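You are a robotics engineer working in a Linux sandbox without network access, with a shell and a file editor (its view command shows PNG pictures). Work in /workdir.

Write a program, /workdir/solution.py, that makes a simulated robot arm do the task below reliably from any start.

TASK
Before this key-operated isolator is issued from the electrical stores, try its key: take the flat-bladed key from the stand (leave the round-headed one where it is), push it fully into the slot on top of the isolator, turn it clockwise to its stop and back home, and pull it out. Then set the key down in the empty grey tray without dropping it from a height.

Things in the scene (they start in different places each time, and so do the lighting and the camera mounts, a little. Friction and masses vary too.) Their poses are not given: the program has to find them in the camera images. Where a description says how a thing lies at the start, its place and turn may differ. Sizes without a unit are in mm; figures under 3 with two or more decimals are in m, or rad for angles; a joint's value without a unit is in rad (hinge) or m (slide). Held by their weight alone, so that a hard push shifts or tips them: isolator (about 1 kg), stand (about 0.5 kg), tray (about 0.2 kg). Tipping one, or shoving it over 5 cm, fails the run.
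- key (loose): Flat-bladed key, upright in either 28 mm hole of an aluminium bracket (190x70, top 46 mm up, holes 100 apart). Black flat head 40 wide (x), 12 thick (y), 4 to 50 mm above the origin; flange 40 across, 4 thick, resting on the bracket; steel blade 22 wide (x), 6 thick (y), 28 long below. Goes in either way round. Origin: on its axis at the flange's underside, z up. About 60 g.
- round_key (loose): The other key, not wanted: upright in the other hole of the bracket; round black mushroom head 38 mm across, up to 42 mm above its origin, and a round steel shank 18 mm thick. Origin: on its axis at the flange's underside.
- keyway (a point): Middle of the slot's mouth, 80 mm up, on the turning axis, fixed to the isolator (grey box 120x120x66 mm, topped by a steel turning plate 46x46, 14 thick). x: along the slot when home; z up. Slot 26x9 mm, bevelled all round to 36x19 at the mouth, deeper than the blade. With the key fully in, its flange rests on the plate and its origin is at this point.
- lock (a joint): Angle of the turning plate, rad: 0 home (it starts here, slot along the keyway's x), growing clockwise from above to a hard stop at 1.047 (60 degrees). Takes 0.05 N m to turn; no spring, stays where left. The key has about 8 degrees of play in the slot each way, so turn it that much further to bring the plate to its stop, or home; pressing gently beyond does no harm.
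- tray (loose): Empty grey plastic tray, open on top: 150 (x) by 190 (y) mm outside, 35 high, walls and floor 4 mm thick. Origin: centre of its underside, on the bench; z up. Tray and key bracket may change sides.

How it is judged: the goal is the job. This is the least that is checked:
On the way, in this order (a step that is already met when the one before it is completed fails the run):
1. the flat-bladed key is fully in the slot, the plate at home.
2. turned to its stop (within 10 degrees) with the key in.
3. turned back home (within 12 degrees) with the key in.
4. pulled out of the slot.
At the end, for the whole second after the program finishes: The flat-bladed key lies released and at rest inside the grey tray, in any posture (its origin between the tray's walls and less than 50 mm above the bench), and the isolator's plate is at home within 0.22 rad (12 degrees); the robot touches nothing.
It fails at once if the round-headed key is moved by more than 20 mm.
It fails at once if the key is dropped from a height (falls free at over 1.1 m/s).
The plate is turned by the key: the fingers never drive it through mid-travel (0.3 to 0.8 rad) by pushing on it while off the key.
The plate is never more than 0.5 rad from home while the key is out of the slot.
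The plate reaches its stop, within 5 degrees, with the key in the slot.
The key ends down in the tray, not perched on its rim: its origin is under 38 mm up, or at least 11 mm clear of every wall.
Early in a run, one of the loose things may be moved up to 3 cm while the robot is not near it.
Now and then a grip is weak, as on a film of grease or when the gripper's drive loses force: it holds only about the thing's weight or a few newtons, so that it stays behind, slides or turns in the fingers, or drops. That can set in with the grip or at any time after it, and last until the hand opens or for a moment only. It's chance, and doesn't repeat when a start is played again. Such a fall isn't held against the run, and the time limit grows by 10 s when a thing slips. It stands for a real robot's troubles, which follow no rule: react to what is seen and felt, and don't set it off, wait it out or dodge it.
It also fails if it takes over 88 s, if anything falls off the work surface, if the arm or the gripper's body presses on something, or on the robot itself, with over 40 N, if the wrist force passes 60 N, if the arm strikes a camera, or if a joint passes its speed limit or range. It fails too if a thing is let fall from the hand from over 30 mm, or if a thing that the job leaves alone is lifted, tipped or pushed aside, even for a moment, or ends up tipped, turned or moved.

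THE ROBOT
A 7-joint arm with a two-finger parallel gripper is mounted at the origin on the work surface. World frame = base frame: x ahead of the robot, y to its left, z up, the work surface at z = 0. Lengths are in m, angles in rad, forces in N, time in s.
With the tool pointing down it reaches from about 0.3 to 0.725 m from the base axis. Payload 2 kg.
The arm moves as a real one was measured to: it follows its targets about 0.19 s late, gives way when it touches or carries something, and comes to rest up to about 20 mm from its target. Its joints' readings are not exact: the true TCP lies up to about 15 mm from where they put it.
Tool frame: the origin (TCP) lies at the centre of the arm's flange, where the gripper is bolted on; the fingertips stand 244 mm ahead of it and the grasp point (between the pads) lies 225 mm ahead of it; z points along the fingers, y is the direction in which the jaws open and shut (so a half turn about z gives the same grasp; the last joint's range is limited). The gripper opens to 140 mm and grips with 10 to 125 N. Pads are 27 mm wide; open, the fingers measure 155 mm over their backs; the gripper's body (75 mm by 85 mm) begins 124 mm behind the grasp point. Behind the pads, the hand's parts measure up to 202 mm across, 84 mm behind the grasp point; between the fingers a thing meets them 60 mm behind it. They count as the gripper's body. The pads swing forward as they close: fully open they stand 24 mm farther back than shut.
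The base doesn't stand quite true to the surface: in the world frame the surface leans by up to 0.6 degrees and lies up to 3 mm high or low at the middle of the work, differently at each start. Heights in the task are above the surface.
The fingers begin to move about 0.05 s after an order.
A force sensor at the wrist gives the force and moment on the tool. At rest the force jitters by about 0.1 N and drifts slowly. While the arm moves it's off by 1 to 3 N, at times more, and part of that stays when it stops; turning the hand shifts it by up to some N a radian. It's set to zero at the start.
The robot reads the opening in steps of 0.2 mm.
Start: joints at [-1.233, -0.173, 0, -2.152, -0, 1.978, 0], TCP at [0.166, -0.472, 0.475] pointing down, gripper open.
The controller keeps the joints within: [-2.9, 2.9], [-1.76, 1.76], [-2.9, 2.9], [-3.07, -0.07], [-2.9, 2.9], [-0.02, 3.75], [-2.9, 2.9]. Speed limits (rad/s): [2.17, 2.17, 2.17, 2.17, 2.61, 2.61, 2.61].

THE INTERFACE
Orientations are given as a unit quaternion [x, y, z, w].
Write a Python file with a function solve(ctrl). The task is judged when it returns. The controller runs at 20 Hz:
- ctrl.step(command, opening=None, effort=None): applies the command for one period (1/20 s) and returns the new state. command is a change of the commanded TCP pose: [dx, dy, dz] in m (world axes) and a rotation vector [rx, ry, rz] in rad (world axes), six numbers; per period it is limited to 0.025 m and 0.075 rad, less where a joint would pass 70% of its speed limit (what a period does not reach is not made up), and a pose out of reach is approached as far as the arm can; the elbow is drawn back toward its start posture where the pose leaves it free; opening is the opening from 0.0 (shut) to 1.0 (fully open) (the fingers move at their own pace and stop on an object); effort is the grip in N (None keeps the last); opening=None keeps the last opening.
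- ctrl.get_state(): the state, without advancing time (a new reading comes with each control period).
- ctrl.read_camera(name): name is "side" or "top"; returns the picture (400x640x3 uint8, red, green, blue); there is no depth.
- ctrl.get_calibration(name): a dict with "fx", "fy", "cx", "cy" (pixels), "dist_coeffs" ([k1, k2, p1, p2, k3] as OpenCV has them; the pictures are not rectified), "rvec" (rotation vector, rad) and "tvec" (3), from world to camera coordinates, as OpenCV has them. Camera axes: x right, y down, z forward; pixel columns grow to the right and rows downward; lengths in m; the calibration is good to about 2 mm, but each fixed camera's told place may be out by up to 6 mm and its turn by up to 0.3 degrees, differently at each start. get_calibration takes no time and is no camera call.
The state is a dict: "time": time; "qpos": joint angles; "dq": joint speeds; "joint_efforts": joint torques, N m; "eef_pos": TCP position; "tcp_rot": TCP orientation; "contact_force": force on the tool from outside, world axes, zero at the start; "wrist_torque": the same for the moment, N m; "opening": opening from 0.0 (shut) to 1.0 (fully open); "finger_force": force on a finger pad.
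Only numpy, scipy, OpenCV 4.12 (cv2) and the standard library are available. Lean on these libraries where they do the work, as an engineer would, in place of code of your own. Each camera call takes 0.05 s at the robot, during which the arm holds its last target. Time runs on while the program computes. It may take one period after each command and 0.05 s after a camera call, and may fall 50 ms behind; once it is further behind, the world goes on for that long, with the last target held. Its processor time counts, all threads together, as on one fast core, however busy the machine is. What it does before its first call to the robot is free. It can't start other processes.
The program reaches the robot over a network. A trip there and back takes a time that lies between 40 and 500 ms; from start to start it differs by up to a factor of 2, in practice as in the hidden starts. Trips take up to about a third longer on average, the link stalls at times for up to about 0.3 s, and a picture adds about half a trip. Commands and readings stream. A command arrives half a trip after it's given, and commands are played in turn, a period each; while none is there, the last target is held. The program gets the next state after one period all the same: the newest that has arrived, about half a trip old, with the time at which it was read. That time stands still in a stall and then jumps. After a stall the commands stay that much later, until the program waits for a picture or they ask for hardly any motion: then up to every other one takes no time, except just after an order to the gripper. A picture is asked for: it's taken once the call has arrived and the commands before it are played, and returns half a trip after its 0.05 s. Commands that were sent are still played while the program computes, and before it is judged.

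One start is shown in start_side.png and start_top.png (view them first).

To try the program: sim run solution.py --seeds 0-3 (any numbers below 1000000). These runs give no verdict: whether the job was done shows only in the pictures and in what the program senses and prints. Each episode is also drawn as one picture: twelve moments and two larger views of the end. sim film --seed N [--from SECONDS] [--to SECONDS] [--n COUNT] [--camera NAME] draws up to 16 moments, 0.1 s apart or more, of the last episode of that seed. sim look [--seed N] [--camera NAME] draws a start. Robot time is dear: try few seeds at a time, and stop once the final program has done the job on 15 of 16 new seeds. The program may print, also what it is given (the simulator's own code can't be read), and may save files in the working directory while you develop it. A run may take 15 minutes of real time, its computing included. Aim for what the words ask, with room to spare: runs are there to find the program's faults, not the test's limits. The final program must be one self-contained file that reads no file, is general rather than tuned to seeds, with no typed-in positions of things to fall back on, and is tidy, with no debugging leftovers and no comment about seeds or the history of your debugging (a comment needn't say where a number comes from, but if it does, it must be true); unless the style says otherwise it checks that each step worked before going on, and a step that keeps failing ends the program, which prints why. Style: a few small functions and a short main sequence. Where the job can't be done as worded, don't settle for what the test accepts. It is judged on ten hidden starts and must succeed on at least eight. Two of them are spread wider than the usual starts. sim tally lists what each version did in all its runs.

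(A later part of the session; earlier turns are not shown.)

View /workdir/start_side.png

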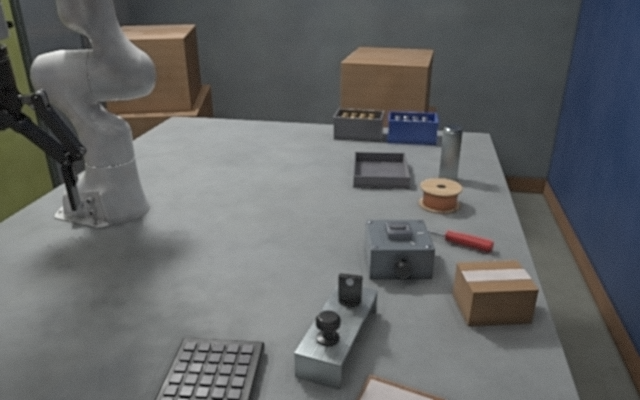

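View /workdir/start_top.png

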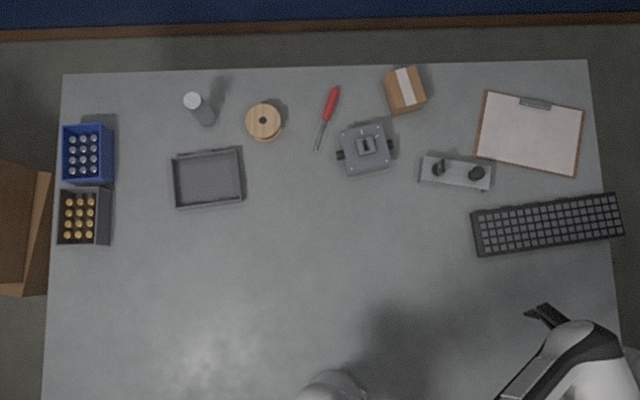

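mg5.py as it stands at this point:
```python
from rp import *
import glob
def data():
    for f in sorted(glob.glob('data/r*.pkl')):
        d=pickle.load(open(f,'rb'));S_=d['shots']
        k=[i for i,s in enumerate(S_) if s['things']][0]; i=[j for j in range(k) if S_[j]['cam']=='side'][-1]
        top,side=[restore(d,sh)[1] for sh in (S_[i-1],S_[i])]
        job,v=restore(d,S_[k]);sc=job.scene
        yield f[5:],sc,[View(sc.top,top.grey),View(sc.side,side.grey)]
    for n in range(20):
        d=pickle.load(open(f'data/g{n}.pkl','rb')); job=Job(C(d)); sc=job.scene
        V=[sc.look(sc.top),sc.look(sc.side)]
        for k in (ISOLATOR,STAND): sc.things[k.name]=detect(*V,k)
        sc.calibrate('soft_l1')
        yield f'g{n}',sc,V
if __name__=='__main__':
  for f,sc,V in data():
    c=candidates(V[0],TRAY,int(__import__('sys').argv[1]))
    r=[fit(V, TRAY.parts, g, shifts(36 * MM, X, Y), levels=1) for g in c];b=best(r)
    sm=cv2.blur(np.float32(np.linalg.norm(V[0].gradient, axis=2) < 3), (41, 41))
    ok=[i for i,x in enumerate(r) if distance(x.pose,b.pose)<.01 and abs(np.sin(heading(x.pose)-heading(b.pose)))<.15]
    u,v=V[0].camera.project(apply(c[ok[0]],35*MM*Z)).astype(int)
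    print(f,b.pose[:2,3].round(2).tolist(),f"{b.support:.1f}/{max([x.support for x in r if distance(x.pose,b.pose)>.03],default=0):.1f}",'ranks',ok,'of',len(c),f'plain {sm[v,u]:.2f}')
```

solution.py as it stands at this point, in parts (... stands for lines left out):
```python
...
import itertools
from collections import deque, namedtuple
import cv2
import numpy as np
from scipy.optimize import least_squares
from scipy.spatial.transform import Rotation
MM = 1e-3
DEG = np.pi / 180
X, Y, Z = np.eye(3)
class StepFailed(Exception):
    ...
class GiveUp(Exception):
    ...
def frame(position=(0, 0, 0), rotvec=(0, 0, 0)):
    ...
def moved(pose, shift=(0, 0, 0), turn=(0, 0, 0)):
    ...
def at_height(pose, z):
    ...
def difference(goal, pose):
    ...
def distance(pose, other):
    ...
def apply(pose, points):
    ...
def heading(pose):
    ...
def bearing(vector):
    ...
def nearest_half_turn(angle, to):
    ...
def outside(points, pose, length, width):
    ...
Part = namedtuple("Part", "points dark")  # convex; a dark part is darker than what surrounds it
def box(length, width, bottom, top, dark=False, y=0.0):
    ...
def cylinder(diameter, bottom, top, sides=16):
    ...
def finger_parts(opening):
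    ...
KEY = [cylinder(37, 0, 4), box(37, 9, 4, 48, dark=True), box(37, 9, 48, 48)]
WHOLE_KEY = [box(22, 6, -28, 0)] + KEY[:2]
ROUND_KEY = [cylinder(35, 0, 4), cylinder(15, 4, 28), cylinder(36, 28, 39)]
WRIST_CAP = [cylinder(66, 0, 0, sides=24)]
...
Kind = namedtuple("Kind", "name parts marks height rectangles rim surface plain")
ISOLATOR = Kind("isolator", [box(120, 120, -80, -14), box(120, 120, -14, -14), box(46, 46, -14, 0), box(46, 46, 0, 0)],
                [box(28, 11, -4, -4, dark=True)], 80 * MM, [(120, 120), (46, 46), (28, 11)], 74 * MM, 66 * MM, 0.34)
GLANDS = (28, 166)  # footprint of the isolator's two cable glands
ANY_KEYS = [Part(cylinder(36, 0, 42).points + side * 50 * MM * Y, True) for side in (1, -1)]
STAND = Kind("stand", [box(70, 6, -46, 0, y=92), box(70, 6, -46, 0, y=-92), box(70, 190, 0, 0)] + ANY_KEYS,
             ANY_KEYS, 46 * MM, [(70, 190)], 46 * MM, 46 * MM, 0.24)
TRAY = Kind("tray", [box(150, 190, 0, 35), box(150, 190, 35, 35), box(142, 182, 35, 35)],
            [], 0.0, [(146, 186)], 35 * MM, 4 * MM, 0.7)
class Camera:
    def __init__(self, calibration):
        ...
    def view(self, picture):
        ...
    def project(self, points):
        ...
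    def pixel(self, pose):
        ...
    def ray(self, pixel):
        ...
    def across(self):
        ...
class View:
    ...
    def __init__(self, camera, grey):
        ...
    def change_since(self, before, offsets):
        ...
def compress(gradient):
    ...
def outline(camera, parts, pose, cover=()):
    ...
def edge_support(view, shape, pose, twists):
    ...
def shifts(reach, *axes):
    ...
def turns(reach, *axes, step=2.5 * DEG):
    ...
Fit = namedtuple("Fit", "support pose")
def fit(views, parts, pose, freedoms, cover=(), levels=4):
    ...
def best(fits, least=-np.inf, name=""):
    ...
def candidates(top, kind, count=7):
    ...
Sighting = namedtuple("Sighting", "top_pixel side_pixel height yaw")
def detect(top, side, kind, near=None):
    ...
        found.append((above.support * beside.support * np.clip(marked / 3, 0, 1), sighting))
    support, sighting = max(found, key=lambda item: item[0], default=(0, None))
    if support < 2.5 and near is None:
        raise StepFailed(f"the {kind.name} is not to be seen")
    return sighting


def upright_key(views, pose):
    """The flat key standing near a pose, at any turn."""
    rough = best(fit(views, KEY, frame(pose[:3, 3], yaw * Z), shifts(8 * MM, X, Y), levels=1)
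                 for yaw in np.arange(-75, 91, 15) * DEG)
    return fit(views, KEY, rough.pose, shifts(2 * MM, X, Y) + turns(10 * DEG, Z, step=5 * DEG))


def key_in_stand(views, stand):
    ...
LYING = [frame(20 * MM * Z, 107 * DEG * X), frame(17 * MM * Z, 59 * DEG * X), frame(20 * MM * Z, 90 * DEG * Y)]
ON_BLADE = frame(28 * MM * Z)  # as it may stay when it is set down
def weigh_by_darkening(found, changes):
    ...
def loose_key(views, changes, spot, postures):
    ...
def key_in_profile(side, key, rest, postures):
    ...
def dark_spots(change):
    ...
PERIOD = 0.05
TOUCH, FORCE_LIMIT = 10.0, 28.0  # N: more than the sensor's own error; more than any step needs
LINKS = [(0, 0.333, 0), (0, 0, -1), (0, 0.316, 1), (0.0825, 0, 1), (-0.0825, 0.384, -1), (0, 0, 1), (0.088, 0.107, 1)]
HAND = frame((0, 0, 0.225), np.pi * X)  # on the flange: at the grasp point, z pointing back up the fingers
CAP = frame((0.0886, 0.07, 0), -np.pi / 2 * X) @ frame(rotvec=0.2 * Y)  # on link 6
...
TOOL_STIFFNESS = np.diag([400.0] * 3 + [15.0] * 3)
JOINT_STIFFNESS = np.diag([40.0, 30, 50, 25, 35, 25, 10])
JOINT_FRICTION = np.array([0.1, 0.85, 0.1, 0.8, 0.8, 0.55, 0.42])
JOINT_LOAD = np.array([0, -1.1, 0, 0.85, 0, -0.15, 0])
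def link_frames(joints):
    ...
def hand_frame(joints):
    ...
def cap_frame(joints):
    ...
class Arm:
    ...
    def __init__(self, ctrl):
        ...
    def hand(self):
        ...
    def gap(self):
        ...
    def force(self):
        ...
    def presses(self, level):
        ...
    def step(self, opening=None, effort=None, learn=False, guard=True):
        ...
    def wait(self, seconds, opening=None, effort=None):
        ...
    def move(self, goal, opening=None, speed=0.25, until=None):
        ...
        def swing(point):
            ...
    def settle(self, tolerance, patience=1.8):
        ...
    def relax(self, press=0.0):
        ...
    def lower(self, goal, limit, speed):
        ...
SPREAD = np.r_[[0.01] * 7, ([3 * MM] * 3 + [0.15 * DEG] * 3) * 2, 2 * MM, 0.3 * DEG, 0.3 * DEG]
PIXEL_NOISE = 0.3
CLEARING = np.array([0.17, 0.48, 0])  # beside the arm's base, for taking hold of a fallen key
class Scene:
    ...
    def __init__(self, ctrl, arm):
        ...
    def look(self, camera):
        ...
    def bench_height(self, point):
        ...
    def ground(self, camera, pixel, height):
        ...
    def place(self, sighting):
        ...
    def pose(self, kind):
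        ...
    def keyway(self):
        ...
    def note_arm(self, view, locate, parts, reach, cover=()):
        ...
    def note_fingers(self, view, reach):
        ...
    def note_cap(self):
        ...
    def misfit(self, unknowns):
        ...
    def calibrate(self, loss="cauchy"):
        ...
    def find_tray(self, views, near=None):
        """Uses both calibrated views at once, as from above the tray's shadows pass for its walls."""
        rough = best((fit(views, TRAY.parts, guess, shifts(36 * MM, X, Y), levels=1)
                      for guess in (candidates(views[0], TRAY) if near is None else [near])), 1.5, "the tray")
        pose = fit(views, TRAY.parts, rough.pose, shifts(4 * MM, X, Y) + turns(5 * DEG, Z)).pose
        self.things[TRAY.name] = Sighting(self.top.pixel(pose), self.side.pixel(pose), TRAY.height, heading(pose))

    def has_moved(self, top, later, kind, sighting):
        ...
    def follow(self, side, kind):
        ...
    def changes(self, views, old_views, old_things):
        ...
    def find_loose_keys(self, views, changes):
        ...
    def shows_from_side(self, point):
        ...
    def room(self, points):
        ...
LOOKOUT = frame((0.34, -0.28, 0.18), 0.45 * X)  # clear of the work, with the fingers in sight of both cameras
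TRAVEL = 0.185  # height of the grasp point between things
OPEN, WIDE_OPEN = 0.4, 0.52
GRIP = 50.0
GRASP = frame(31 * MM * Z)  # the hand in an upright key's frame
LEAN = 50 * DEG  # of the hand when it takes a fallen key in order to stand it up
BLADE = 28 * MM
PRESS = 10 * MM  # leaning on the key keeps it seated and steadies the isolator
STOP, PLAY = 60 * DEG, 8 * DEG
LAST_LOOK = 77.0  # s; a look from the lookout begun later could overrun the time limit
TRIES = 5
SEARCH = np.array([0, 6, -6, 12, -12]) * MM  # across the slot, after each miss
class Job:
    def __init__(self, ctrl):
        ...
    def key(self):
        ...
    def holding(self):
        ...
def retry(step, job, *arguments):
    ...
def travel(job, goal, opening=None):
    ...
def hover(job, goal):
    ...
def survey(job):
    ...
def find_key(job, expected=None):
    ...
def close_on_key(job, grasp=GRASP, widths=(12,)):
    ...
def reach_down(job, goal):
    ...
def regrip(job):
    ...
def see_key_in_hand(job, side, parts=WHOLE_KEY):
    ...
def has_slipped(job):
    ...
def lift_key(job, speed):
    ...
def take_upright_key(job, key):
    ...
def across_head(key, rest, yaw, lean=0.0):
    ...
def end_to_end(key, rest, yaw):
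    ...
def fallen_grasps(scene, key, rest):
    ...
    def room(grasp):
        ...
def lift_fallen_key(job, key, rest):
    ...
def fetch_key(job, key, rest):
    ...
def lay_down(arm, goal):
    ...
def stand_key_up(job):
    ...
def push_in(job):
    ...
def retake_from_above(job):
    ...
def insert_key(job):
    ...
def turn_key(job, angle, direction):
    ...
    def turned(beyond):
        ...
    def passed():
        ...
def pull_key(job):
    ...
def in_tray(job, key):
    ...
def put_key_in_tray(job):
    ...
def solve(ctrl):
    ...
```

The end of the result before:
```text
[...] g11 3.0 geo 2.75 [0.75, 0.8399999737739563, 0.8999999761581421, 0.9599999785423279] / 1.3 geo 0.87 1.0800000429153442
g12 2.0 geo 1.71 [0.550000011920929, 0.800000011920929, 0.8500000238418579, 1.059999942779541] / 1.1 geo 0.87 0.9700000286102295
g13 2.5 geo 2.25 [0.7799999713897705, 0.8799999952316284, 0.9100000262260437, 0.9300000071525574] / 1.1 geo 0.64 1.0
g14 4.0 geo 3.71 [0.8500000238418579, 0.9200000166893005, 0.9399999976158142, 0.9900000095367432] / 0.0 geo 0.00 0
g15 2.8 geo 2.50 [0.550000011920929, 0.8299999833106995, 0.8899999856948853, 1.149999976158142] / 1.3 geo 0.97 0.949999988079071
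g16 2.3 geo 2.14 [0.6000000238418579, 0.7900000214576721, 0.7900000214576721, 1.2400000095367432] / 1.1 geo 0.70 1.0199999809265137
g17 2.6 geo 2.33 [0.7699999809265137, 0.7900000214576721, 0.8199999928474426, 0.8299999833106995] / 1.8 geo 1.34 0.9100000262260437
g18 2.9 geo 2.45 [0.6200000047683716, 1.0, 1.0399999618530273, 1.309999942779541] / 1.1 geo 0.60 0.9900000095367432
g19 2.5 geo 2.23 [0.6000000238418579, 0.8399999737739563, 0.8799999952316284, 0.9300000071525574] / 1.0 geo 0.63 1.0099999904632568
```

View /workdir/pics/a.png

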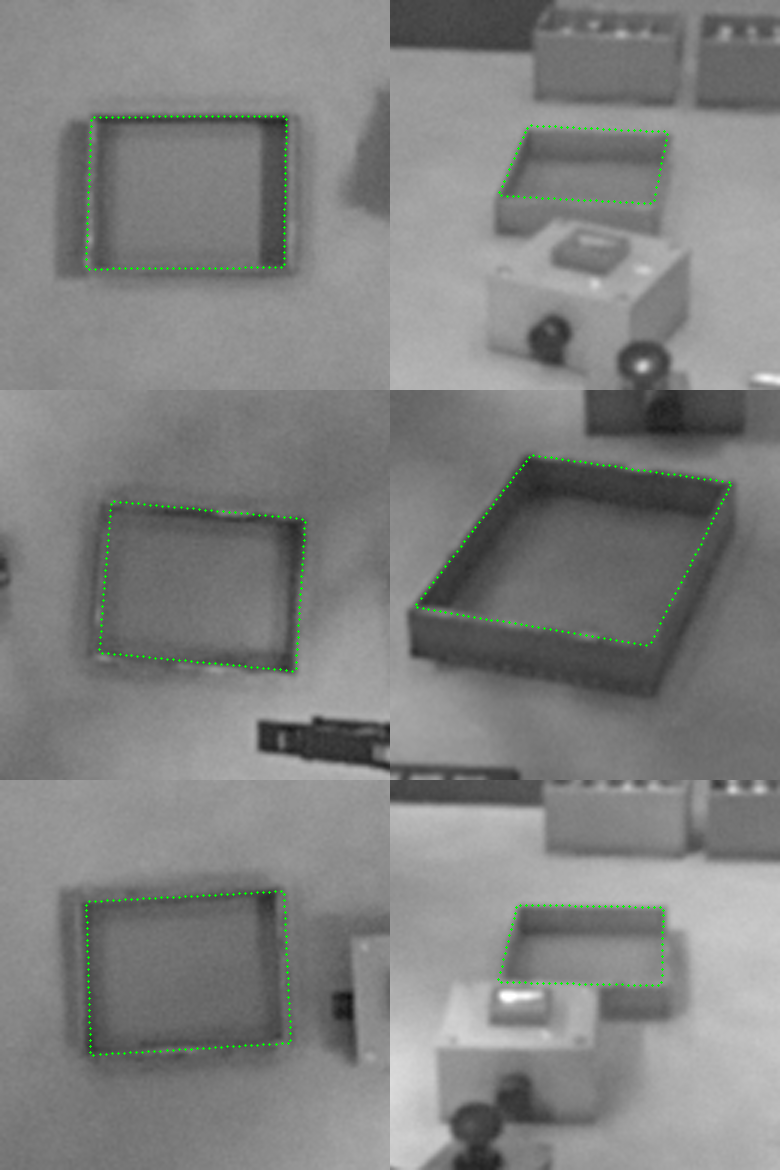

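```bash
cd /workdir && cat > mg8.py <<'E'
from mg5 import *
G=np.array(list(itertools.product(np.linspace(-55,55,20),np.linspace(-72,72,26),[20])))*MM
def floor(top,pose):
    g=cv2.remap(top.gradient,top.camera.project(apply(pose,G))[None].astype(np.float32),None,cv2.INTER_LINEAR)
    return compress(np.linalg.norm(g,axis=2)).mean()
for f,sc,V in data():
    c=candidates(V[0],TRAY,12)
    r=[fit(V, TRAY.parts, g, shifts(36 * MM, X, Y), levels=1) for g in c];b=best(r)
    oth=sorted([x for x in r if distance(x.pose,b.pose)>.1],key=lambda x:-x.support)[:3]
    print(f,f"{b.support:.1f} fl {floor(V[0],b.pose):.2f} |",*[f'{x.support:.1f} fl {floor(V[0],x.pose):.2f} {x.pose[:2,3].round(2).tolist()} d{min(distance(at_height(sc.pose(k),0),x.pose) for k in (ISOLATOR,STAND)):.2f};' for x in oth])
E
python3 mg8.py
```

```text
r10431.pkl 3.3 fl 0.75 | 1.2 fl 1.33 [0.41, -0.37] d0.16; 1.1 fl 0.71 [0.45, -0.32] d0.10; 1.1 fl 0.73 [0.45, -0.32] d0.10;
r14664.pkl 3.6 fl 0.78 | 1.2 fl 1.35 [0.41, -0.38] d0.24; 1.1 fl 1.29 [0.41, -0.38] d0.24; 1.0 fl 0.77 [0.55, -0.51] d0.27;
r1553.pkl 3.7 fl 0.71 | 1.5 fl 1.02 [0.44, -0.36] d0.11; 1.5 fl 1.04 [0.44, -0.36] d0.11; 1.4 fl 1.34 [0.42, -0.38] d0.13;
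r17261.pkl 2.8 fl 0.83 | 1.1 fl 0.54 [0.71, 0.28] d0.20; 1.1 fl 1.05 [0.45, -0.37] d0.15; 1.1 fl 1.27 [0.43, -0.37] d0.17;
r1861.pkl 2.6 fl 0.85 | 1.1 fl 1.16 [0.35, 0.23] d0.06; 0.8 fl 0.99 [0.23, -0.37] d0.46; 0.8 fl 1.23 [0.55, -0.51] d0.46;
r19173.pkl 3.2 fl 0.79 | 1.0 fl 0.89 [0.69, -0.14] d0.14; 0.9 fl 0.54 [0.45, -0.33] d0.17; 0.9 fl 0.43 [0.43, -0.3] d0.18;
r20919.pkl 2.5 fl 0.77 | 1.1 fl 1.18 [0.4, -0.35] d0.25; 1.1 fl 0.90 [0.44, -0.35] d0.23; 1.1 fl 0.92 [0.44, -0.36] d0.23;
r21573.pkl 3.2 fl 0.75 | 1.2 fl 1.64 [0.66, 0.0] d0.04; 0.8 fl 1.57 [0.26, -0.38] d0.52; 0.8 fl 1.15 [0.24, -0.61] d0.70;
r21769.pkl 2.8 fl 0.83 | 1.1 fl 1.38 [0.51, 0.34] d0.06; 0.9 fl 0.53 [0.72, -0.1] d0.19; 0.9 fl 0.48 [0.45, -0.33] d0.46;
r24585.pkl 2.0 fl 0.76 | 1.1 fl 1.33 [0.69, -0.14] d0.06; 1.1 fl 1.34 [0.68, -0.14] d0.06; 1.1 fl 1.44 [0.4, -0.35] d0.30;
r28312.pkl 2.5 fl 0.75 | 1.2 fl 1.32 [0.4, -0.34] d0.15; 1.2 fl 1.32 [0.4, -0.34] d0.16; 1.2 fl 1.13 [0.43, -0.33] d0.15;
r2990.pkl 3.4 fl 0.85 | 1.1 fl 1.31 [0.66, -0.31] d0.04; 1.0 fl 1.22 [0.68, -0.27] d0.07; 0.9 fl 1.20 [0.68, -0.14] d0.07;
r30715.pkl 2.0 fl 0.71 | 1.2 fl 1.56 [0.43, 0.05] d0.03; 1.1 fl 1.36 [0.44, -0.39] d0.43; 1.0 fl 1.19 [0.44, -0.36] d0.40;
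r32427.pkl 2.7 fl 0.78 | 1.1 fl 1.11 [0.4, -0.35] d0.24; 0.9 fl 1.44 [0.54, -0.55] d0.35; 0.8 fl 0.44 [0.44, -0.32] d0.20;
r34817.pkl 2.8 fl 0.83 | 1.3 fl 1.41 [0.72, 0.08] d0.09; 1.0 fl 1.44 [0.45, -0.36] d0.50; 0.9 fl 0.65 [0.24, -0.35] d0.61;
r36462.pkl 2.9 fl 0.87 | 1.6 fl 1.25 [0.42, -0.37] d0.43; 1.3 fl 1.34 [0.4, -0.35] d0.41; 1.3 fl 1.94 [0.4, -0.39] d0.45;
r39308.pkl 4.0 fl 0.79 | 1.0 fl 1.38 [0.42, -0.35] d0.14; 0.9 fl 1.34 [0.4, -0.35] d0.15; 0.7 fl 1.21 [0.23, -0.61] d0.46;
r4002.pkl 2.2 fl 0.84 | 1.1 fl 0.97 [0.59, 0.37] d0.06; 0.9 fl 1.16 [0.25, -0.62] d0.72; 0.7 fl 1.27 [0.28, -0.36] d0.47;
r42548.pkl 3.1 fl 0.79 | 1.2 fl 0.86 [0.45, -0.34] d0.12; 1.2 fl 0.76 [0.43, -0.32] d0.13; 1.2 fl 0.75 [0.43, -0.32] d0.13;
r4533.pkl 2.8 fl 0.82 | 1.3 fl 0.94 [0.78, -0.11] d0.16; 1.2 fl 1.05 [0.43, -0.36] d0.32; 1.1 fl 1.13 [0.41, -0.36] d0.33;
r60585.pkl 3.0 fl 0.71 | 1.3 fl 1.28 [0.37, -0.22] d0.07; 1.2 fl 0.84 [0.53, 0.03] d0.11; 0.9 fl 1.52 [0.33, -0.34] d0.13;
r6487.pkl 2.6 fl 0.95 | 1.5 fl 1.55 [0.41, -0.37] d0.44; 1.5 fl 1.55 [0.41, -0.37] d0.44; 1.4 fl 1.20 [0.45, -0.36] d0.42;
r9566.pkl 3.5 fl 0.69 | 1.3 fl 0.93 [0.41, -0.31] d0.40; 1.2 fl 1.40 [0.41, -0.38] d0.46; 1.2 fl 0.54 [0.45, -0.32] d0.39;
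r9599.pkl 1.7 fl 0.67 | 1.3 fl 1.08 [0.42, -0.35] d0.18; 1.3 fl 1.03 [0.42, -0.34] d0.16; 1.2 fl 0.72 [0.45, -0.33] d0.15;
g0 3.2 fl 0.76 | 1.0 fl 1.36 [0.6, -0.26] d0.07; 0.9 fl 0.83 [0.56, -0.47] d0.18;
g1 3.5 fl 0.69 | 1.4 fl 0.99 [0.44, -0.36] d0.11; 1.1 fl 0.74 [0.44, -0.34] d0.11; 1.1 fl 1.28 [0.48, -0.32] d0.07;
g2 3.1 fl 0.86 | 1.1 fl 1.31 [0.66, -0.31] d0.04; 1.0 fl 1.21 [0.68, -0.27] d0.07; 1.0 fl 1.22 [0.68, -0.26] d0.07;
g3 3.1 fl 0.78 | 1.3 fl 1.07 [0.6, -0.23] d0.07; 1.3 fl 1.06 [0.61, -0.27] d0.06; 1.0 fl 1.53 [0.53, -0.51] d0.24;
g4 2.6 fl 0.71 | 1.0 fl 1.19 [0.51, -0.18] d0.06; 0.8 fl 0.99 [0.68, -0.15] d0.11; 0.8 fl 0.95 [0.31, -0.52] d0.44;
g5 3.3 fl 0.68 | 1.3 fl 1.60 [0.59, 0.31] d0.06; 1.1 fl 1.91 [0.51, -0.55] d0.57; 1.0 fl 1.24 [0.41, -0.38] d0.46;
g6 3.2 fl 0.80 | 1.0 fl 0.90 [0.69, -0.14] d0.14; 0.8 fl 1.08 [0.65, -0.12] d0.11; 0.8 fl 0.79 [0.69, -0.09] d0.16;
g7 2.3 fl 0.80 | 1.1 fl 0.97 [0.59, 0.37] d0.06; 0.9 fl 1.54 [0.36, -0.51] d0.59; 0.8 fl 0.84 [0.32, -0.53] d0.62;
g8 2.0 fl 0.81 | 1.1 fl 2.26 [0.5, -0.55] d0.61; 0.9 fl 0.93 [0.31, -0.53] d0.61; 0.9 fl 0.90 [0.31, -0.54] d0.62;
g9 3.1 fl 0.76 | 1.5 fl 1.12 [0.66, 0.23] d0.07; 1.2 fl 1.25 [0.68, 0.04] d0.09; 1.0 fl 1.13 [0.69, 0.04] d0.10;
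g10 2.9 fl 0.80 | 1.1 fl 1.10 [0.46, -0.37] d0.42; 1.0 fl 1.10 [0.46, -0.37] d0.42; 0.8 fl 1.68 [0.34, -0.51] d0.58;
g11 3.0 fl 0.74 | 1.5 fl 1.54 [0.39, -0.26] d0.04; 1.3 fl 1.17 [0.37, -0.27] d0.06; 1.3 fl 1.21 [0.37, -0.22] d0.07;
g12 1.9 fl 0.76 | 1.1 fl 1.30 [0.68, -0.14] d0.06; 1.1 fl 1.32 [0.68, -0.14] d0.06; 1.0 fl 1.05 [0.7, -0.12] d0.08;
g13 2.4 fl 0.63 | 1.0 fl 1.16 [0.49, 0.29] d0.06; 1.0 fl 1.14 [0.49, 0.29] d0.06; 0.9 fl 1.21 [0.42, -0.37] d0.53;
g14 4.0 fl 0.78 |
g15 2.8 fl 0.81 | 1.3 fl 1.42 [0.72, 0.09] d0.09; 1.1 fl 1.27 [0.51, 0.37] d0.06; 1.0 fl 1.11 [0.78, -0.1] d0.25;
g16 2.1 fl 0.77 | 1.0 fl 1.29 [0.44, -0.24] d0.06; 1.0 fl 1.29 [0.44, -0.24] d0.06; 0.9 fl 1.33 [0.44, -0.36] d0.16;
g17 2.5 fl 0.66 | 1.8 fl 1.20 [0.57, -0.1] d0.10; 1.4 fl 1.21 [0.39, 0.29] d0.06; 1.4 fl 1.19 [0.39, 0.29] d0.06;
g18 2.7 fl 0.84 | 1.0 fl 0.75 [0.65, 0.34] d0.11; 0.9 fl 1.39 [0.34, -0.52] d0.49; 0.9 fl 1.51 [0.34, -0.46] d0.44;
g19 2.1 fl 0.74 | 1.0 fl 1.19 [0.54, -0.42] d0.46; 1.0 fl 0.63 [0.57, -0.45] d0.50; 0.9 fl 1.99 [0.5, -0.44] d0.48;
```

```bash
cd /workdir && python3 - <<'E'
s=open('solution.py').read()
def rep(a,b):
    global s
    assert s.count(a)==1,a
    s=s.replace(a,b)
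rep("""        rough = best((fit(views, TRAY.parts, guess, shifts(36 * MM, X, Y), levels=1)
                      for guess in (candidates(views[0], TRAY) if near is None else [near])), 1.5, "the tray")
""","""        guesses, least = (candidates(views[0], TRAY, 14), 0.7) if near is None else ([near], -np.inf)
        rough = best((discount_clutter(fit(views, TRAY.parts, guess, shifts(36 * MM, X, Y), levels=1), views[0])
                      for guess in guesses), least, "the tray")
""")
rep('''def upright_key(views, pose):''','''def discount_clutter(found, top):
    """Lowers a fit of the tray by the edges that show on its floor, which ought to be empty."""
    floor = apply(found.pose, np.array(list(itertools.product(range(-55, 56, 5), range(-70, 71, 5), [20]))) * MM)
    gradient = cv2.remap(top.gradient, top.camera.project(floor)[None].astype(np.float32), None, cv2.INTER_LINEAR)
    return Fit(found.support - compress(np.linalg.norm(gradient, axis=2)).mean(), found.pose)


def upright_key(views, pose):''')
open('solution.py','w').write(s)
E
awk 'length>120' solution.py
cat > mg9.py <<'E'
from mg5 import *
import time
for f,sc,V in data():
    t=time.process_time();sc.find_tray(V);t=time.process_time()-t
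    r=[discount_clutter(fit(V, TRAY.parts, g, shifts(36 * MM, X, Y), levels=1),V[0]) for g in candidates(V[0],TRAY,14)];b=best(r)
    print(f,sc.pose(TRAY)[:2,3].round(2).tolist(),f"{b.support:.2f}/{max([x.support for x in r if distance(x.pose,b.pose)>.06],default=0):.2f} t{t:.2f}")
E
python3 mg9.py | paste - -
```

View /workdir/pics/film_64_102.png

View /workdir/pics/film_64_103.png

```text
r10431.pkl [0.65, 0.22] 2.60/0.44 t1.12	r14664.pkl [0.62, 0.34] 2.94/0.22 t1.01
r1553.pkl [0.5, 0.26] 2.97/0.52 t1.03	r17261.pkl [0.57, 0.35] 1.98/0.62 t1.04
r1861.pkl [0.47, -0.26] 1.78/0.31 t1.09	r19173.pkl [0.46, 0.3] 2.41/0.42 t0.96
r20919.pkl [0.47, 0.2] 1.75/0.37 t1.04	r21573.pkl [0.5, -0.25] 2.46/-0.16 t1.23
r21769.pkl [0.56, -0.16] 2.04/0.39 t1.09	r24585.pkl [0.52, 0.35] 1.25/0.67 t1.08
r28312.pkl [0.41, 0.15] 1.78/0.24 t1.05	r2990.pkl [0.45, 0.25] 2.62/-0.08 t1.10
r30715.pkl [0.47, -0.22] 1.29/0.18 t1.25	r32427.pkl [0.51, 0.39] 1.99/0.40 t1.10
r34817.pkl [0.46, -0.23] 2.05/0.33 t1.06	r36462.pkl [0.45, -0.18] 2.04/0.35 t1.10
r39308.pkl [0.59, 0.38] 3.29/-0.03 t0.98	r4002.pkl [0.42, -0.24] 1.36/0.41 t1.14
r42548.pkl [0.61, 0.25] 2.31/0.65 t1.08	r4533.pkl [0.61, -0.37] 2.03/0.39 t1.22
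r60585.pkl [0.54, 0.22] 2.32/0.37 t1.05	r6487.pkl [0.48, -0.22] 1.66/0.24 t1.11
r9566.pkl [0.45, -0.14] 2.81/0.65 t1.17	r9599.pkl [0.51, 0.28] 1.00/0.47 t1.21
g0 [0.65, 0.22] 2.49/0.07 t1.06	g1 [0.5, 0.27] 2.84/0.43 t1.18
g2 [0.46, 0.25] 2.32/-0.01 t1.07	g3 [0.61, 0.25] 2.30/0.24 t1.04
g4 [0.47, 0.2] 1.89/-0.09 t1.17	g5 [0.45, -0.14] 2.62/0.36 t1.15
g6 [0.46, 0.3] 2.40/0.06 t1.03	g7 [0.42, -0.24] 1.52/0.12 t1.27
g8 [0.48, -0.21] 1.27/0.07 t1.23	g9 [0.5, -0.25] 2.41/0.35 t1.22
g10 [0.45, -0.18] 2.15/-0.03 t1.16	g11 [0.54, 0.22] 2.25/0.25 t1.01
g12 [0.52, 0.36] 1.18/0.50 t0.96	g13 [0.49, -0.16] 1.81/-0.13 t1.03
g14 [0.59, 0.38] 3.26/-0.46 t0.95	g15 [0.46, -0.23] 1.99/0.33 t1.09
g16 [0.65, 0.3] 1.38/0.15 t1.09	g17 [0.59, -0.3] 1.89/0.55 t1.09
g18 [0.42, -0.28] 1.91/0.25 t1.21	g19 [0.56, -0.26] 1.44/0.35 t1.17
```

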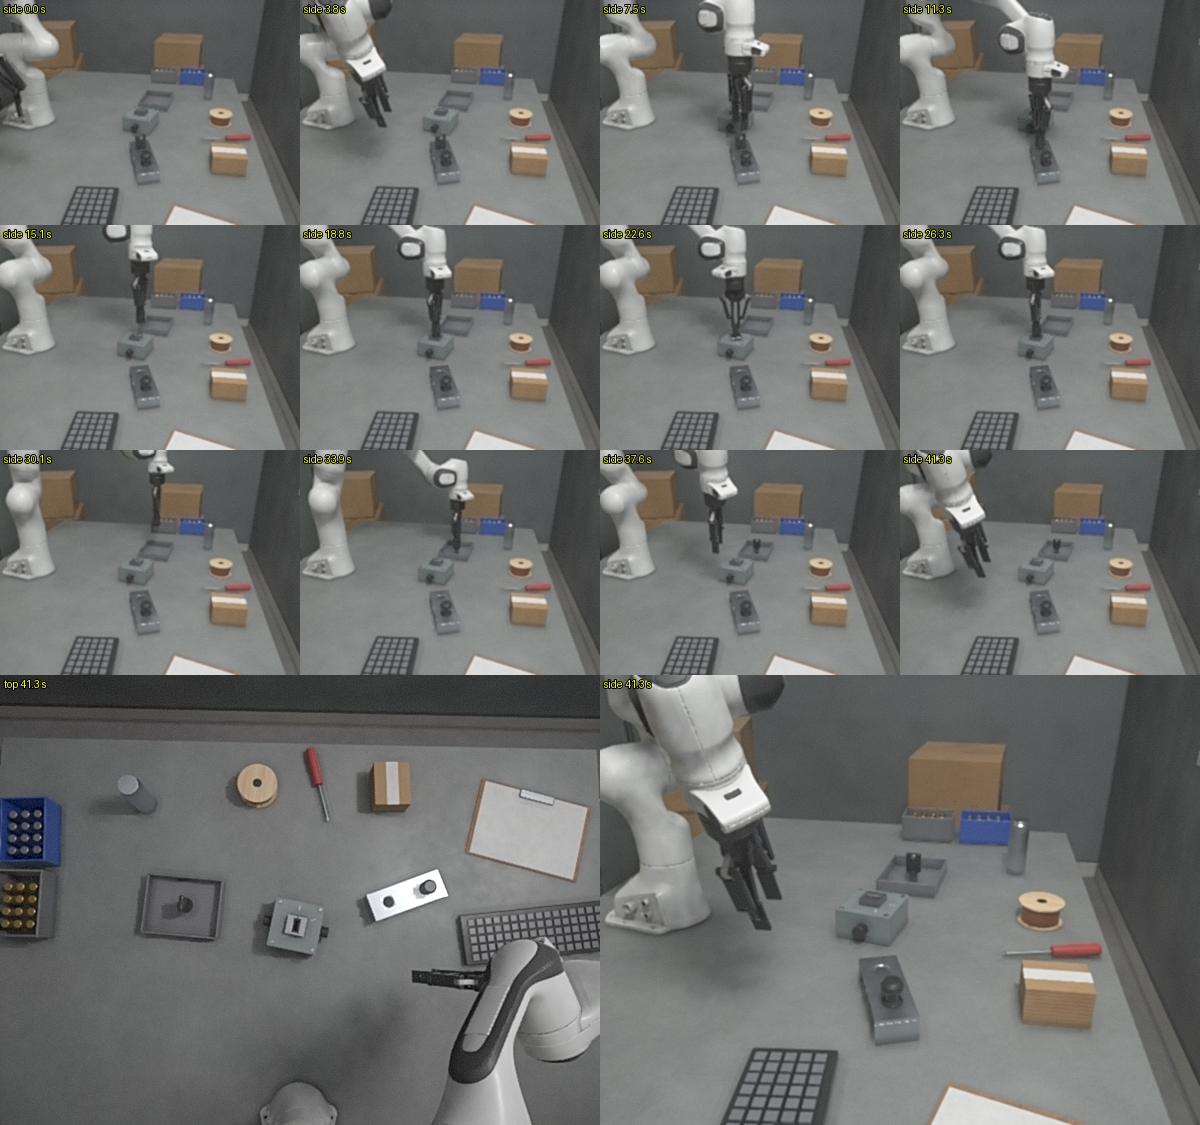

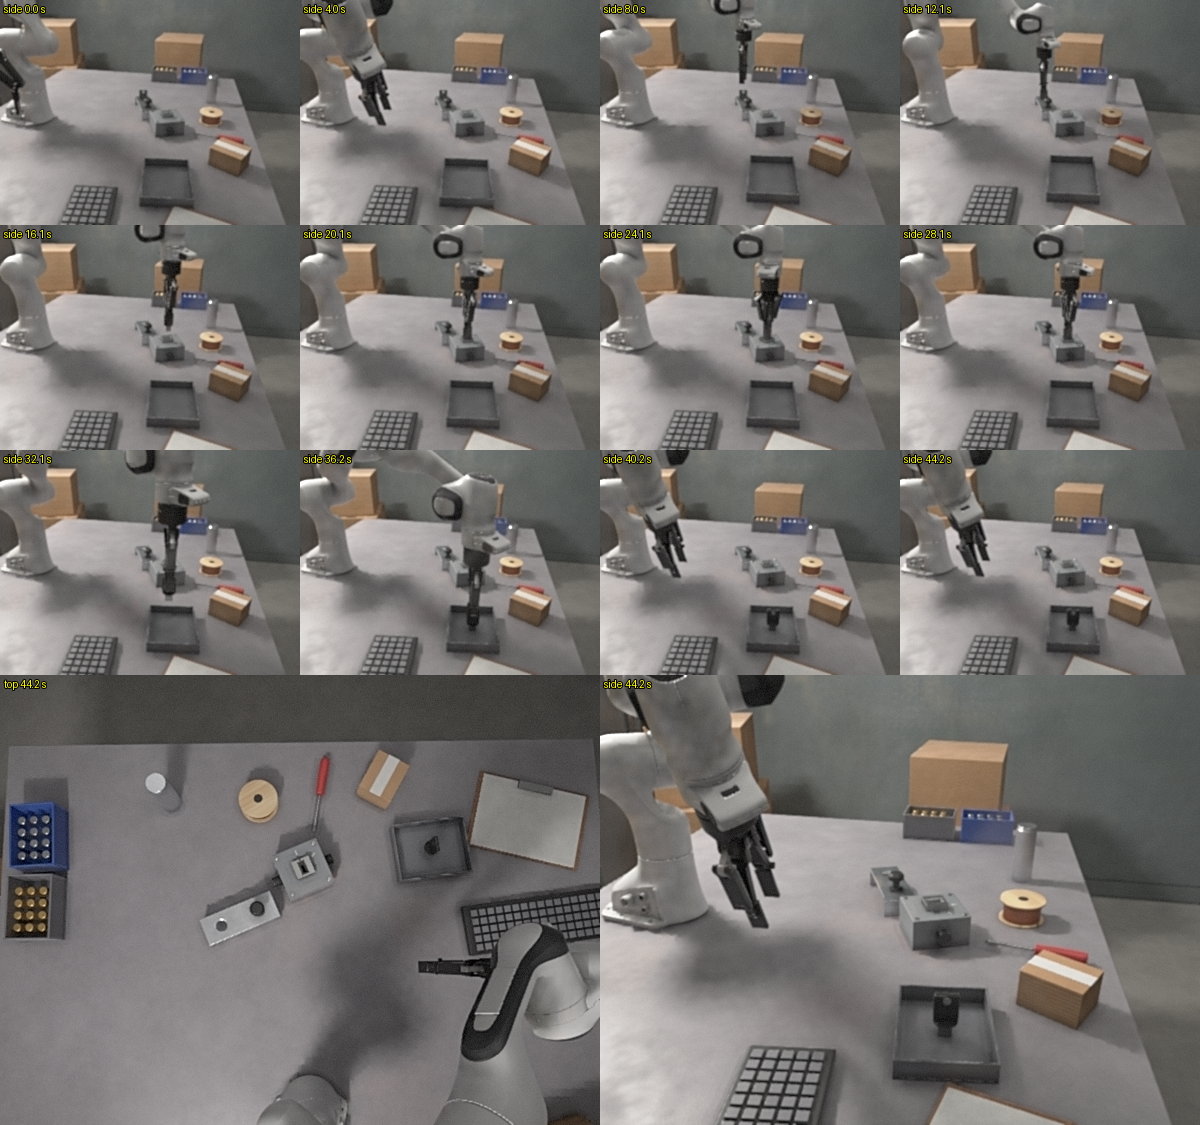

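```bash
cd /workdir && sim run solution.py --seeds 101 && sim run solution.py --seeds 200-203
```

```text
seed 101: ran (44.13 s, 2.48 s of it while the program computed)
  peaks (forces smoothed over 0.04 s; joint_speed as a share of its limit): {'wrist_N': 11.51, 'joint_speed': 0.53}
  printed:
    Done: the key turned the plate to its stop and back, and is in the tray.
seed 101 drawn, picture: /workdir/pics/film_66_101.png
1 run
seed 200: ran (45.06 s, 2.51 s of it while the program computed)
  peaks (forces smoothed over 0.04 s; joint_speed as a share of its limit): {'wrist_N': 12.1, 'joint_speed': 0.51}
  printed:
    Done: the key turned the plate to its stop and back, and is in the tray.
seed 201: ran (44.42 s, 2.4 s of it while the program computed)
  peaks (forces smoothed over 0.04 s; joint_speed as a share of its limit): {'wrist_N': 8.31, 'joint_speed': 0.48}
  printed:
    Done: the key turned the plate to its stop and back, and is in the tray.
seed 202: ran (44.58 s, 2.3 s of it while the program computed)
  peaks (forces smoothed over 0.04 s; joint_speed as a share of its limit): {'wrist_N': 10.22, 'joint_speed': 0.49}
  printed:
    Done: the key turned the plate to its stop and back, and is in the tray.
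seed 203: ran (45.75 s, 3.19 s of it while the program computed)
  peaks (forces smoothed over 0.04 s; joint_speed as a share of its limit): {'wrist_N': 10.75, 'joint_speed': 0.42}
  printed:
    survey: the isolator moved between the pictures
    Done: the key turned the plate to its stop and back, and is in the tray.
seed 200 drawn, picture: /workdir/pics/film_70_200.png
seed 201 drawn, picture: /workdir/pics/film_70_201.png
seed 202 drawn, picture: /workdir/pics/film_70_202.png
seed 203 drawn, picture: /workdir/pics/film_70_203.png
4 run
```

```bash
cd /workdir && sim run solution.py --seeds 204-209 | grep -v drawn
```

```text
seed 204: ran (43.66 s, 2.65 s of it while the program computed)
  peaks (forces smoothed over 0.04 s; joint_speed as a share of its limit): {'wrist_N': 11.39, 'joint_speed': 0.46}
  printed:
    Done: the key turned the plate to its stop and back, and is in the tray.
seed 205: ran (49.07 s, 4.37 s of it while the program computed)
  peaks (forces smoothed over 0.04 s; joint_speed as a share of its limit): {'wrist_N': 9.6, 'joint_speed': 0.52}
  printed:
    insert_key: the stand has been moved
    Done: the key turned the plate to its stop and back, and is in the tray.
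seed 206: ran (43.07 s, 3.01 s of it while the program computed)
  peaks (forces smoothed over 0.04 s; joint_speed as a share of its limit): {'wrist_N': 8.96, 'joint_speed': 0.44}
  printed:
    survey: the isolator moved between the pictures
    Done: the key turned the plate to its stop and back, and is in the tray.
seed 207: ran (43.42 s, 2.43 s of it while the program computed)
  peaks (forces smoothed over 0.04 s; joint_speed as a share of its limit): {'wrist_N': 10.76, 'joint_speed': 0.51}
  printed:
    Done: the key turned the plate to its stop and back, and is in the tray.
seed 208: ran (44.21 s, 2.26 s of it while the program computed)
  peaks (forces smoothed over 0.04 s; joint_speed as a share of its limit): {'wrist_N': 10.97, 'joint_speed': 0.43}
  printed:
    Done: the key turned the plate to its stop and back, and is in the tray.
seed 209: ran (44.57 s, 2.39 s of it while the program computed)
  peaks (forces smoothed over 0.04 s; joint_speed as a share of its limit): {'wrist_N': 13.71, 'joint_speed': 0.46}
  printed:
    Done: the key turned the plate to its stop and back, and is in the tray.
6 run
```

```bash
cd /workdir && sim run solution.py --seeds 210-215 | grep -v drawn; sim tally | tail -5
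```

```text
seed 210: ran (43.97 s, 2.52 s of it while the program computed)
  peaks (forces smoothed over 0.04 s; joint_speed as a share of its limit): {'wrist_N': 8.7, 'joint_speed': 0.41}
  printed:
    Done: the key turned the plate to its stop and back, and is in the tray.
seed 211: ran (44.9 s, 2.73 s of it while the program computed)
  peaks (forces smoothed over 0.04 s; joint_speed as a share of its limit): {'wrist_N': 17.87, 'joint_speed': 0.42}
  printed:
    Done: the key turned the plate to its stop and back, and is in the tray.
seed 212: ran (41.34 s, 2.52 s of it while the program computed)
  peaks (forces smoothed over 0.04 s; joint_speed as a share of its limit): {'wrist_N': 9.18, 'joint_speed': 0.41}
  printed:
    Done: the key turned the plate to its stop and back, and is in the tray.
seed 213: ran (42.48 s, 2.78 s of it while the program computed)
  peaks (forces smoothed over 0.04 s; joint_speed as a share of its limit): {'wrist_N': 12.55, 'joint_speed': 0.52}
  printed:
    Done: the key turned the plate to its stop and back, and is in the tray.
seed 214: ran (43.23 s, 2.44 s of it while the program computed)
  peaks (forces smoothed over 0.04 s; joint_speed as a share of its limit): {'wrist_N': 15.39, 'joint_speed': 0.48}
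  printed:
    Done: the key turned the plate to its stop and back, and is in the tray.
seed 215: ran (43.11 s, 2.52 s of it while the program computed)
  peaks (forces smoothed over 0.04 s; joint_speed as a share of its limit): {'wrist_N': 10.13, 'joint_speed': 0.41}
  printed:
    Done: the key turned the plate to its stop and back, and is in the tray.
6 run
version 17, dev.py: 8 runs, on seeds 20-27; peak wrist force 14 N, highest fall 0 mm, largest shift of a thing to be left alone 0 mm
version 18, dev.py: 2 runs, on seeds 13-14; peak wrist force 18 N, highest fall 0 mm, largest shift of a thing to be left alone 0 mm
version 19, solution.py: 4 runs, on seeds 100-103; peak wrist force 12 N, highest fall 0 mm, largest shift of a thing to be left alone 0 mm
version 20, dev.py: 1 runs, on seeds 101; peak wrist force 1 N, highest fall 0 mm, largest shift of a thing to be left alone 0 mm
version 21, solution.py as it stands: 17 runs, on seeds 101,200-215; peak wrist force 18 N, highest fall 0 mm, largest shift of a thing to be left alone 1 mm
```

```bash
cd /workdir && python3 - <<'E'
import cv2,glob,numpy as np
for name,seeds in (('a',range(200,208)),('b',range(208,216))):
    T=[]
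    for s in seeds:
        im=cv2.imread(glob.glob(f'pics/film_*_{s}.png')[-1])
        t=cv2.resize(im[790:1000,70:510],None,fx=1.8,fy=1.8,interpolation=cv2.INTER_CUBIC)
        cv2.putText(t,str(s),(5,20),0,.7,(0,255,255),2);T.append(t)
    cv2.imwrite(f'pics/{name}.png',np.vstack([np.hstack(T[i:i+2]) for i in range(0,8,2)]))
E
grep -n -i -E "seed|debug|todo|pickle|open\(" solution.py; wc -l solution.py
```

View /workdir/pics/a.png

View /workdir/pics/b.png

```text
1047 solution.py
```

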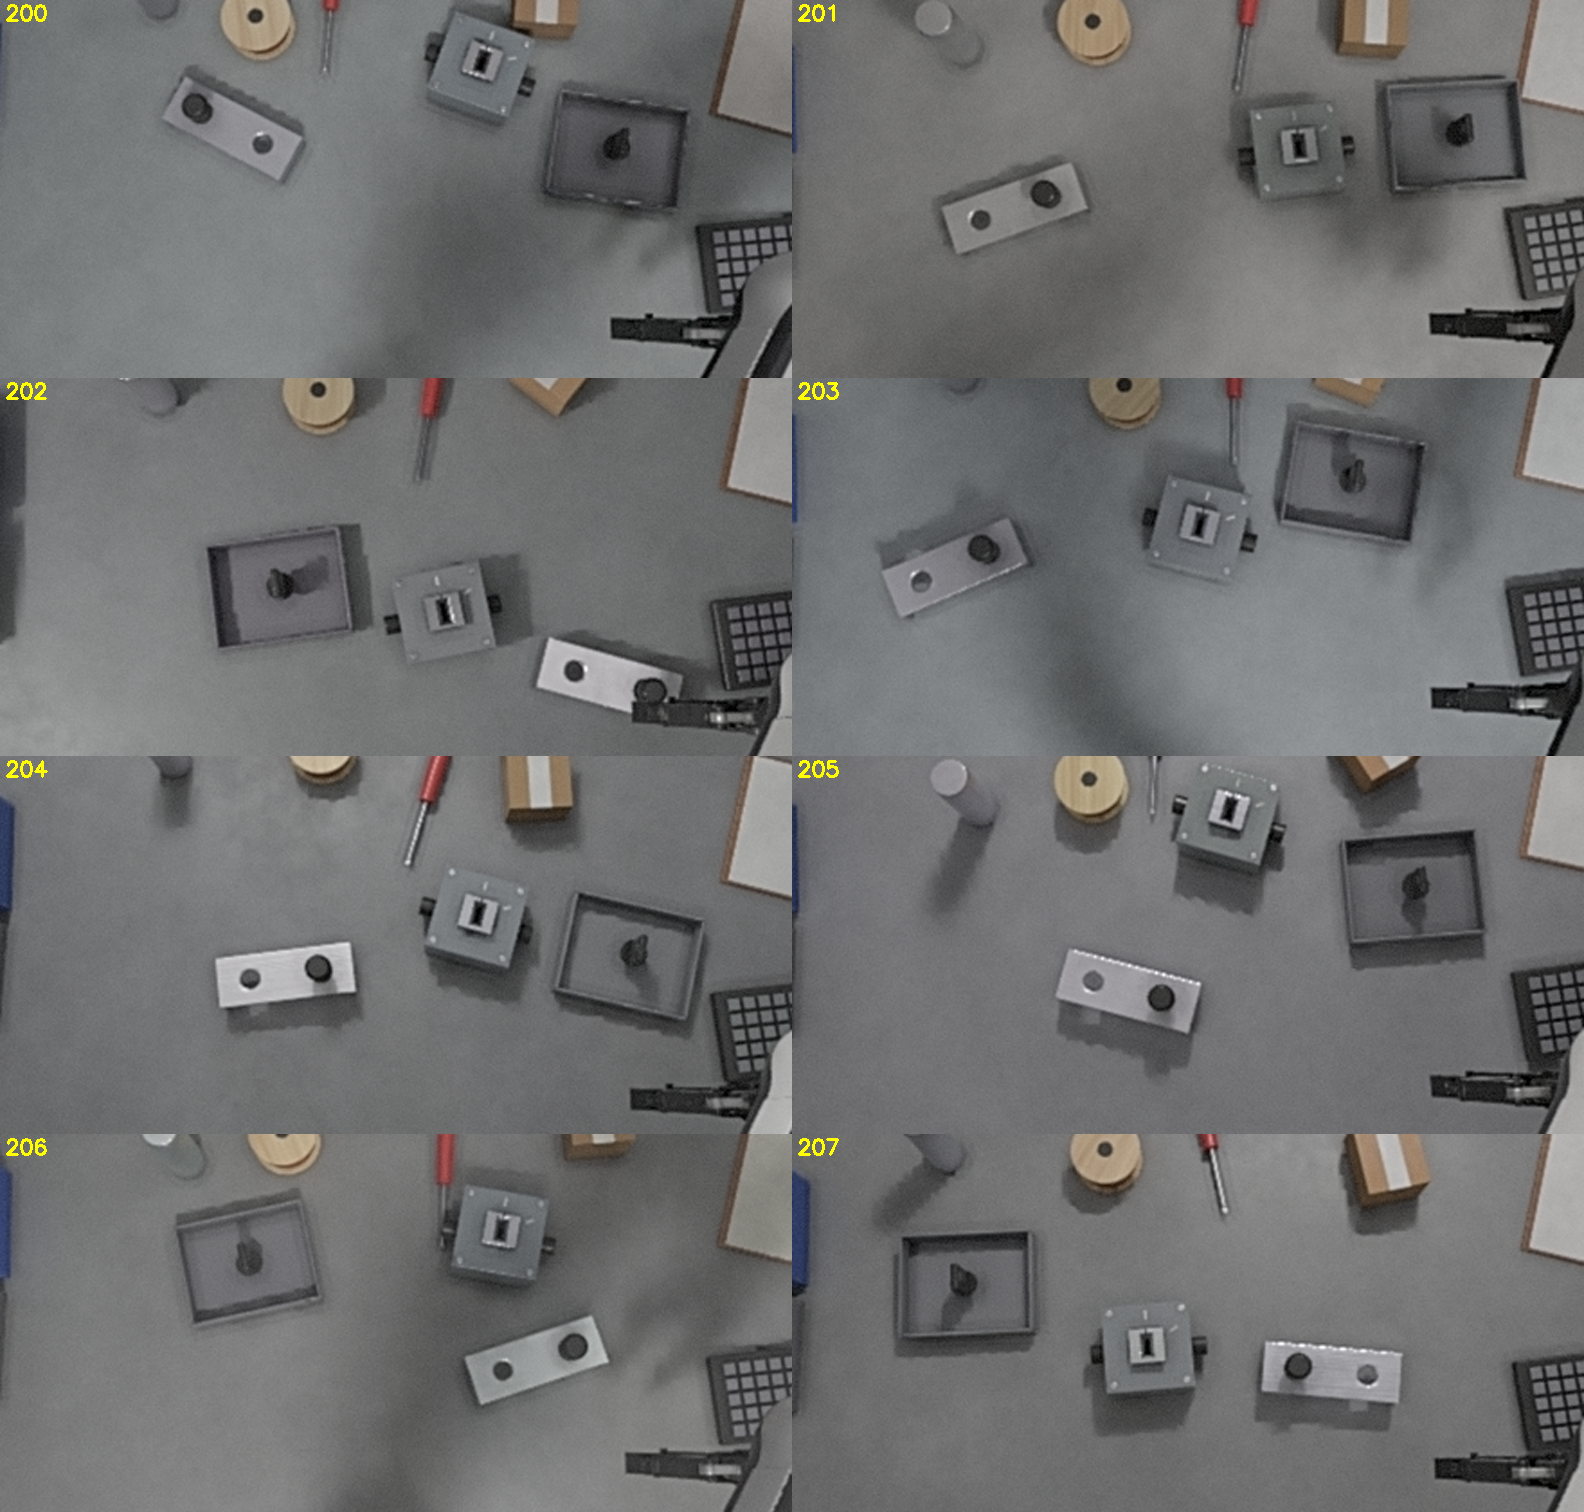

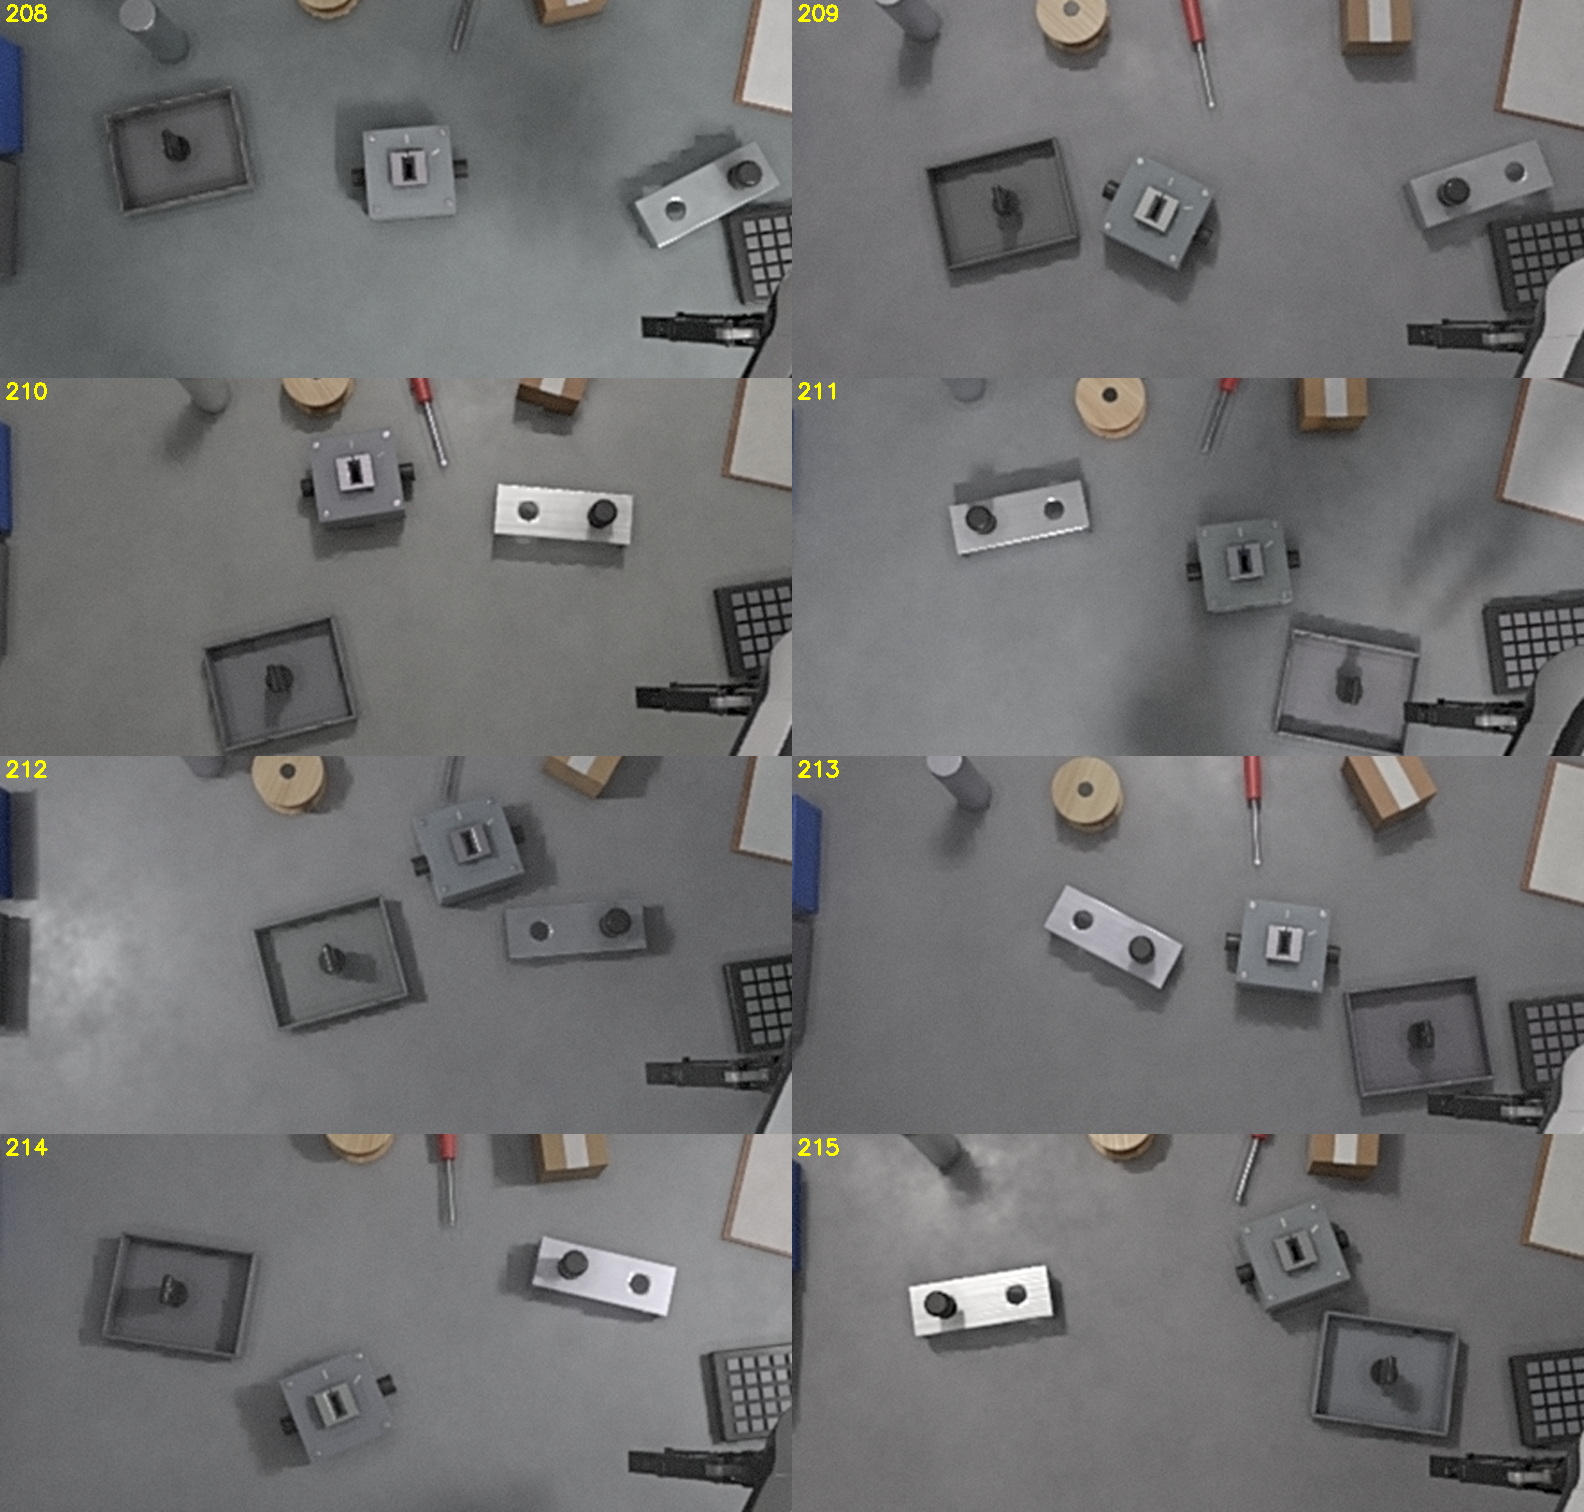

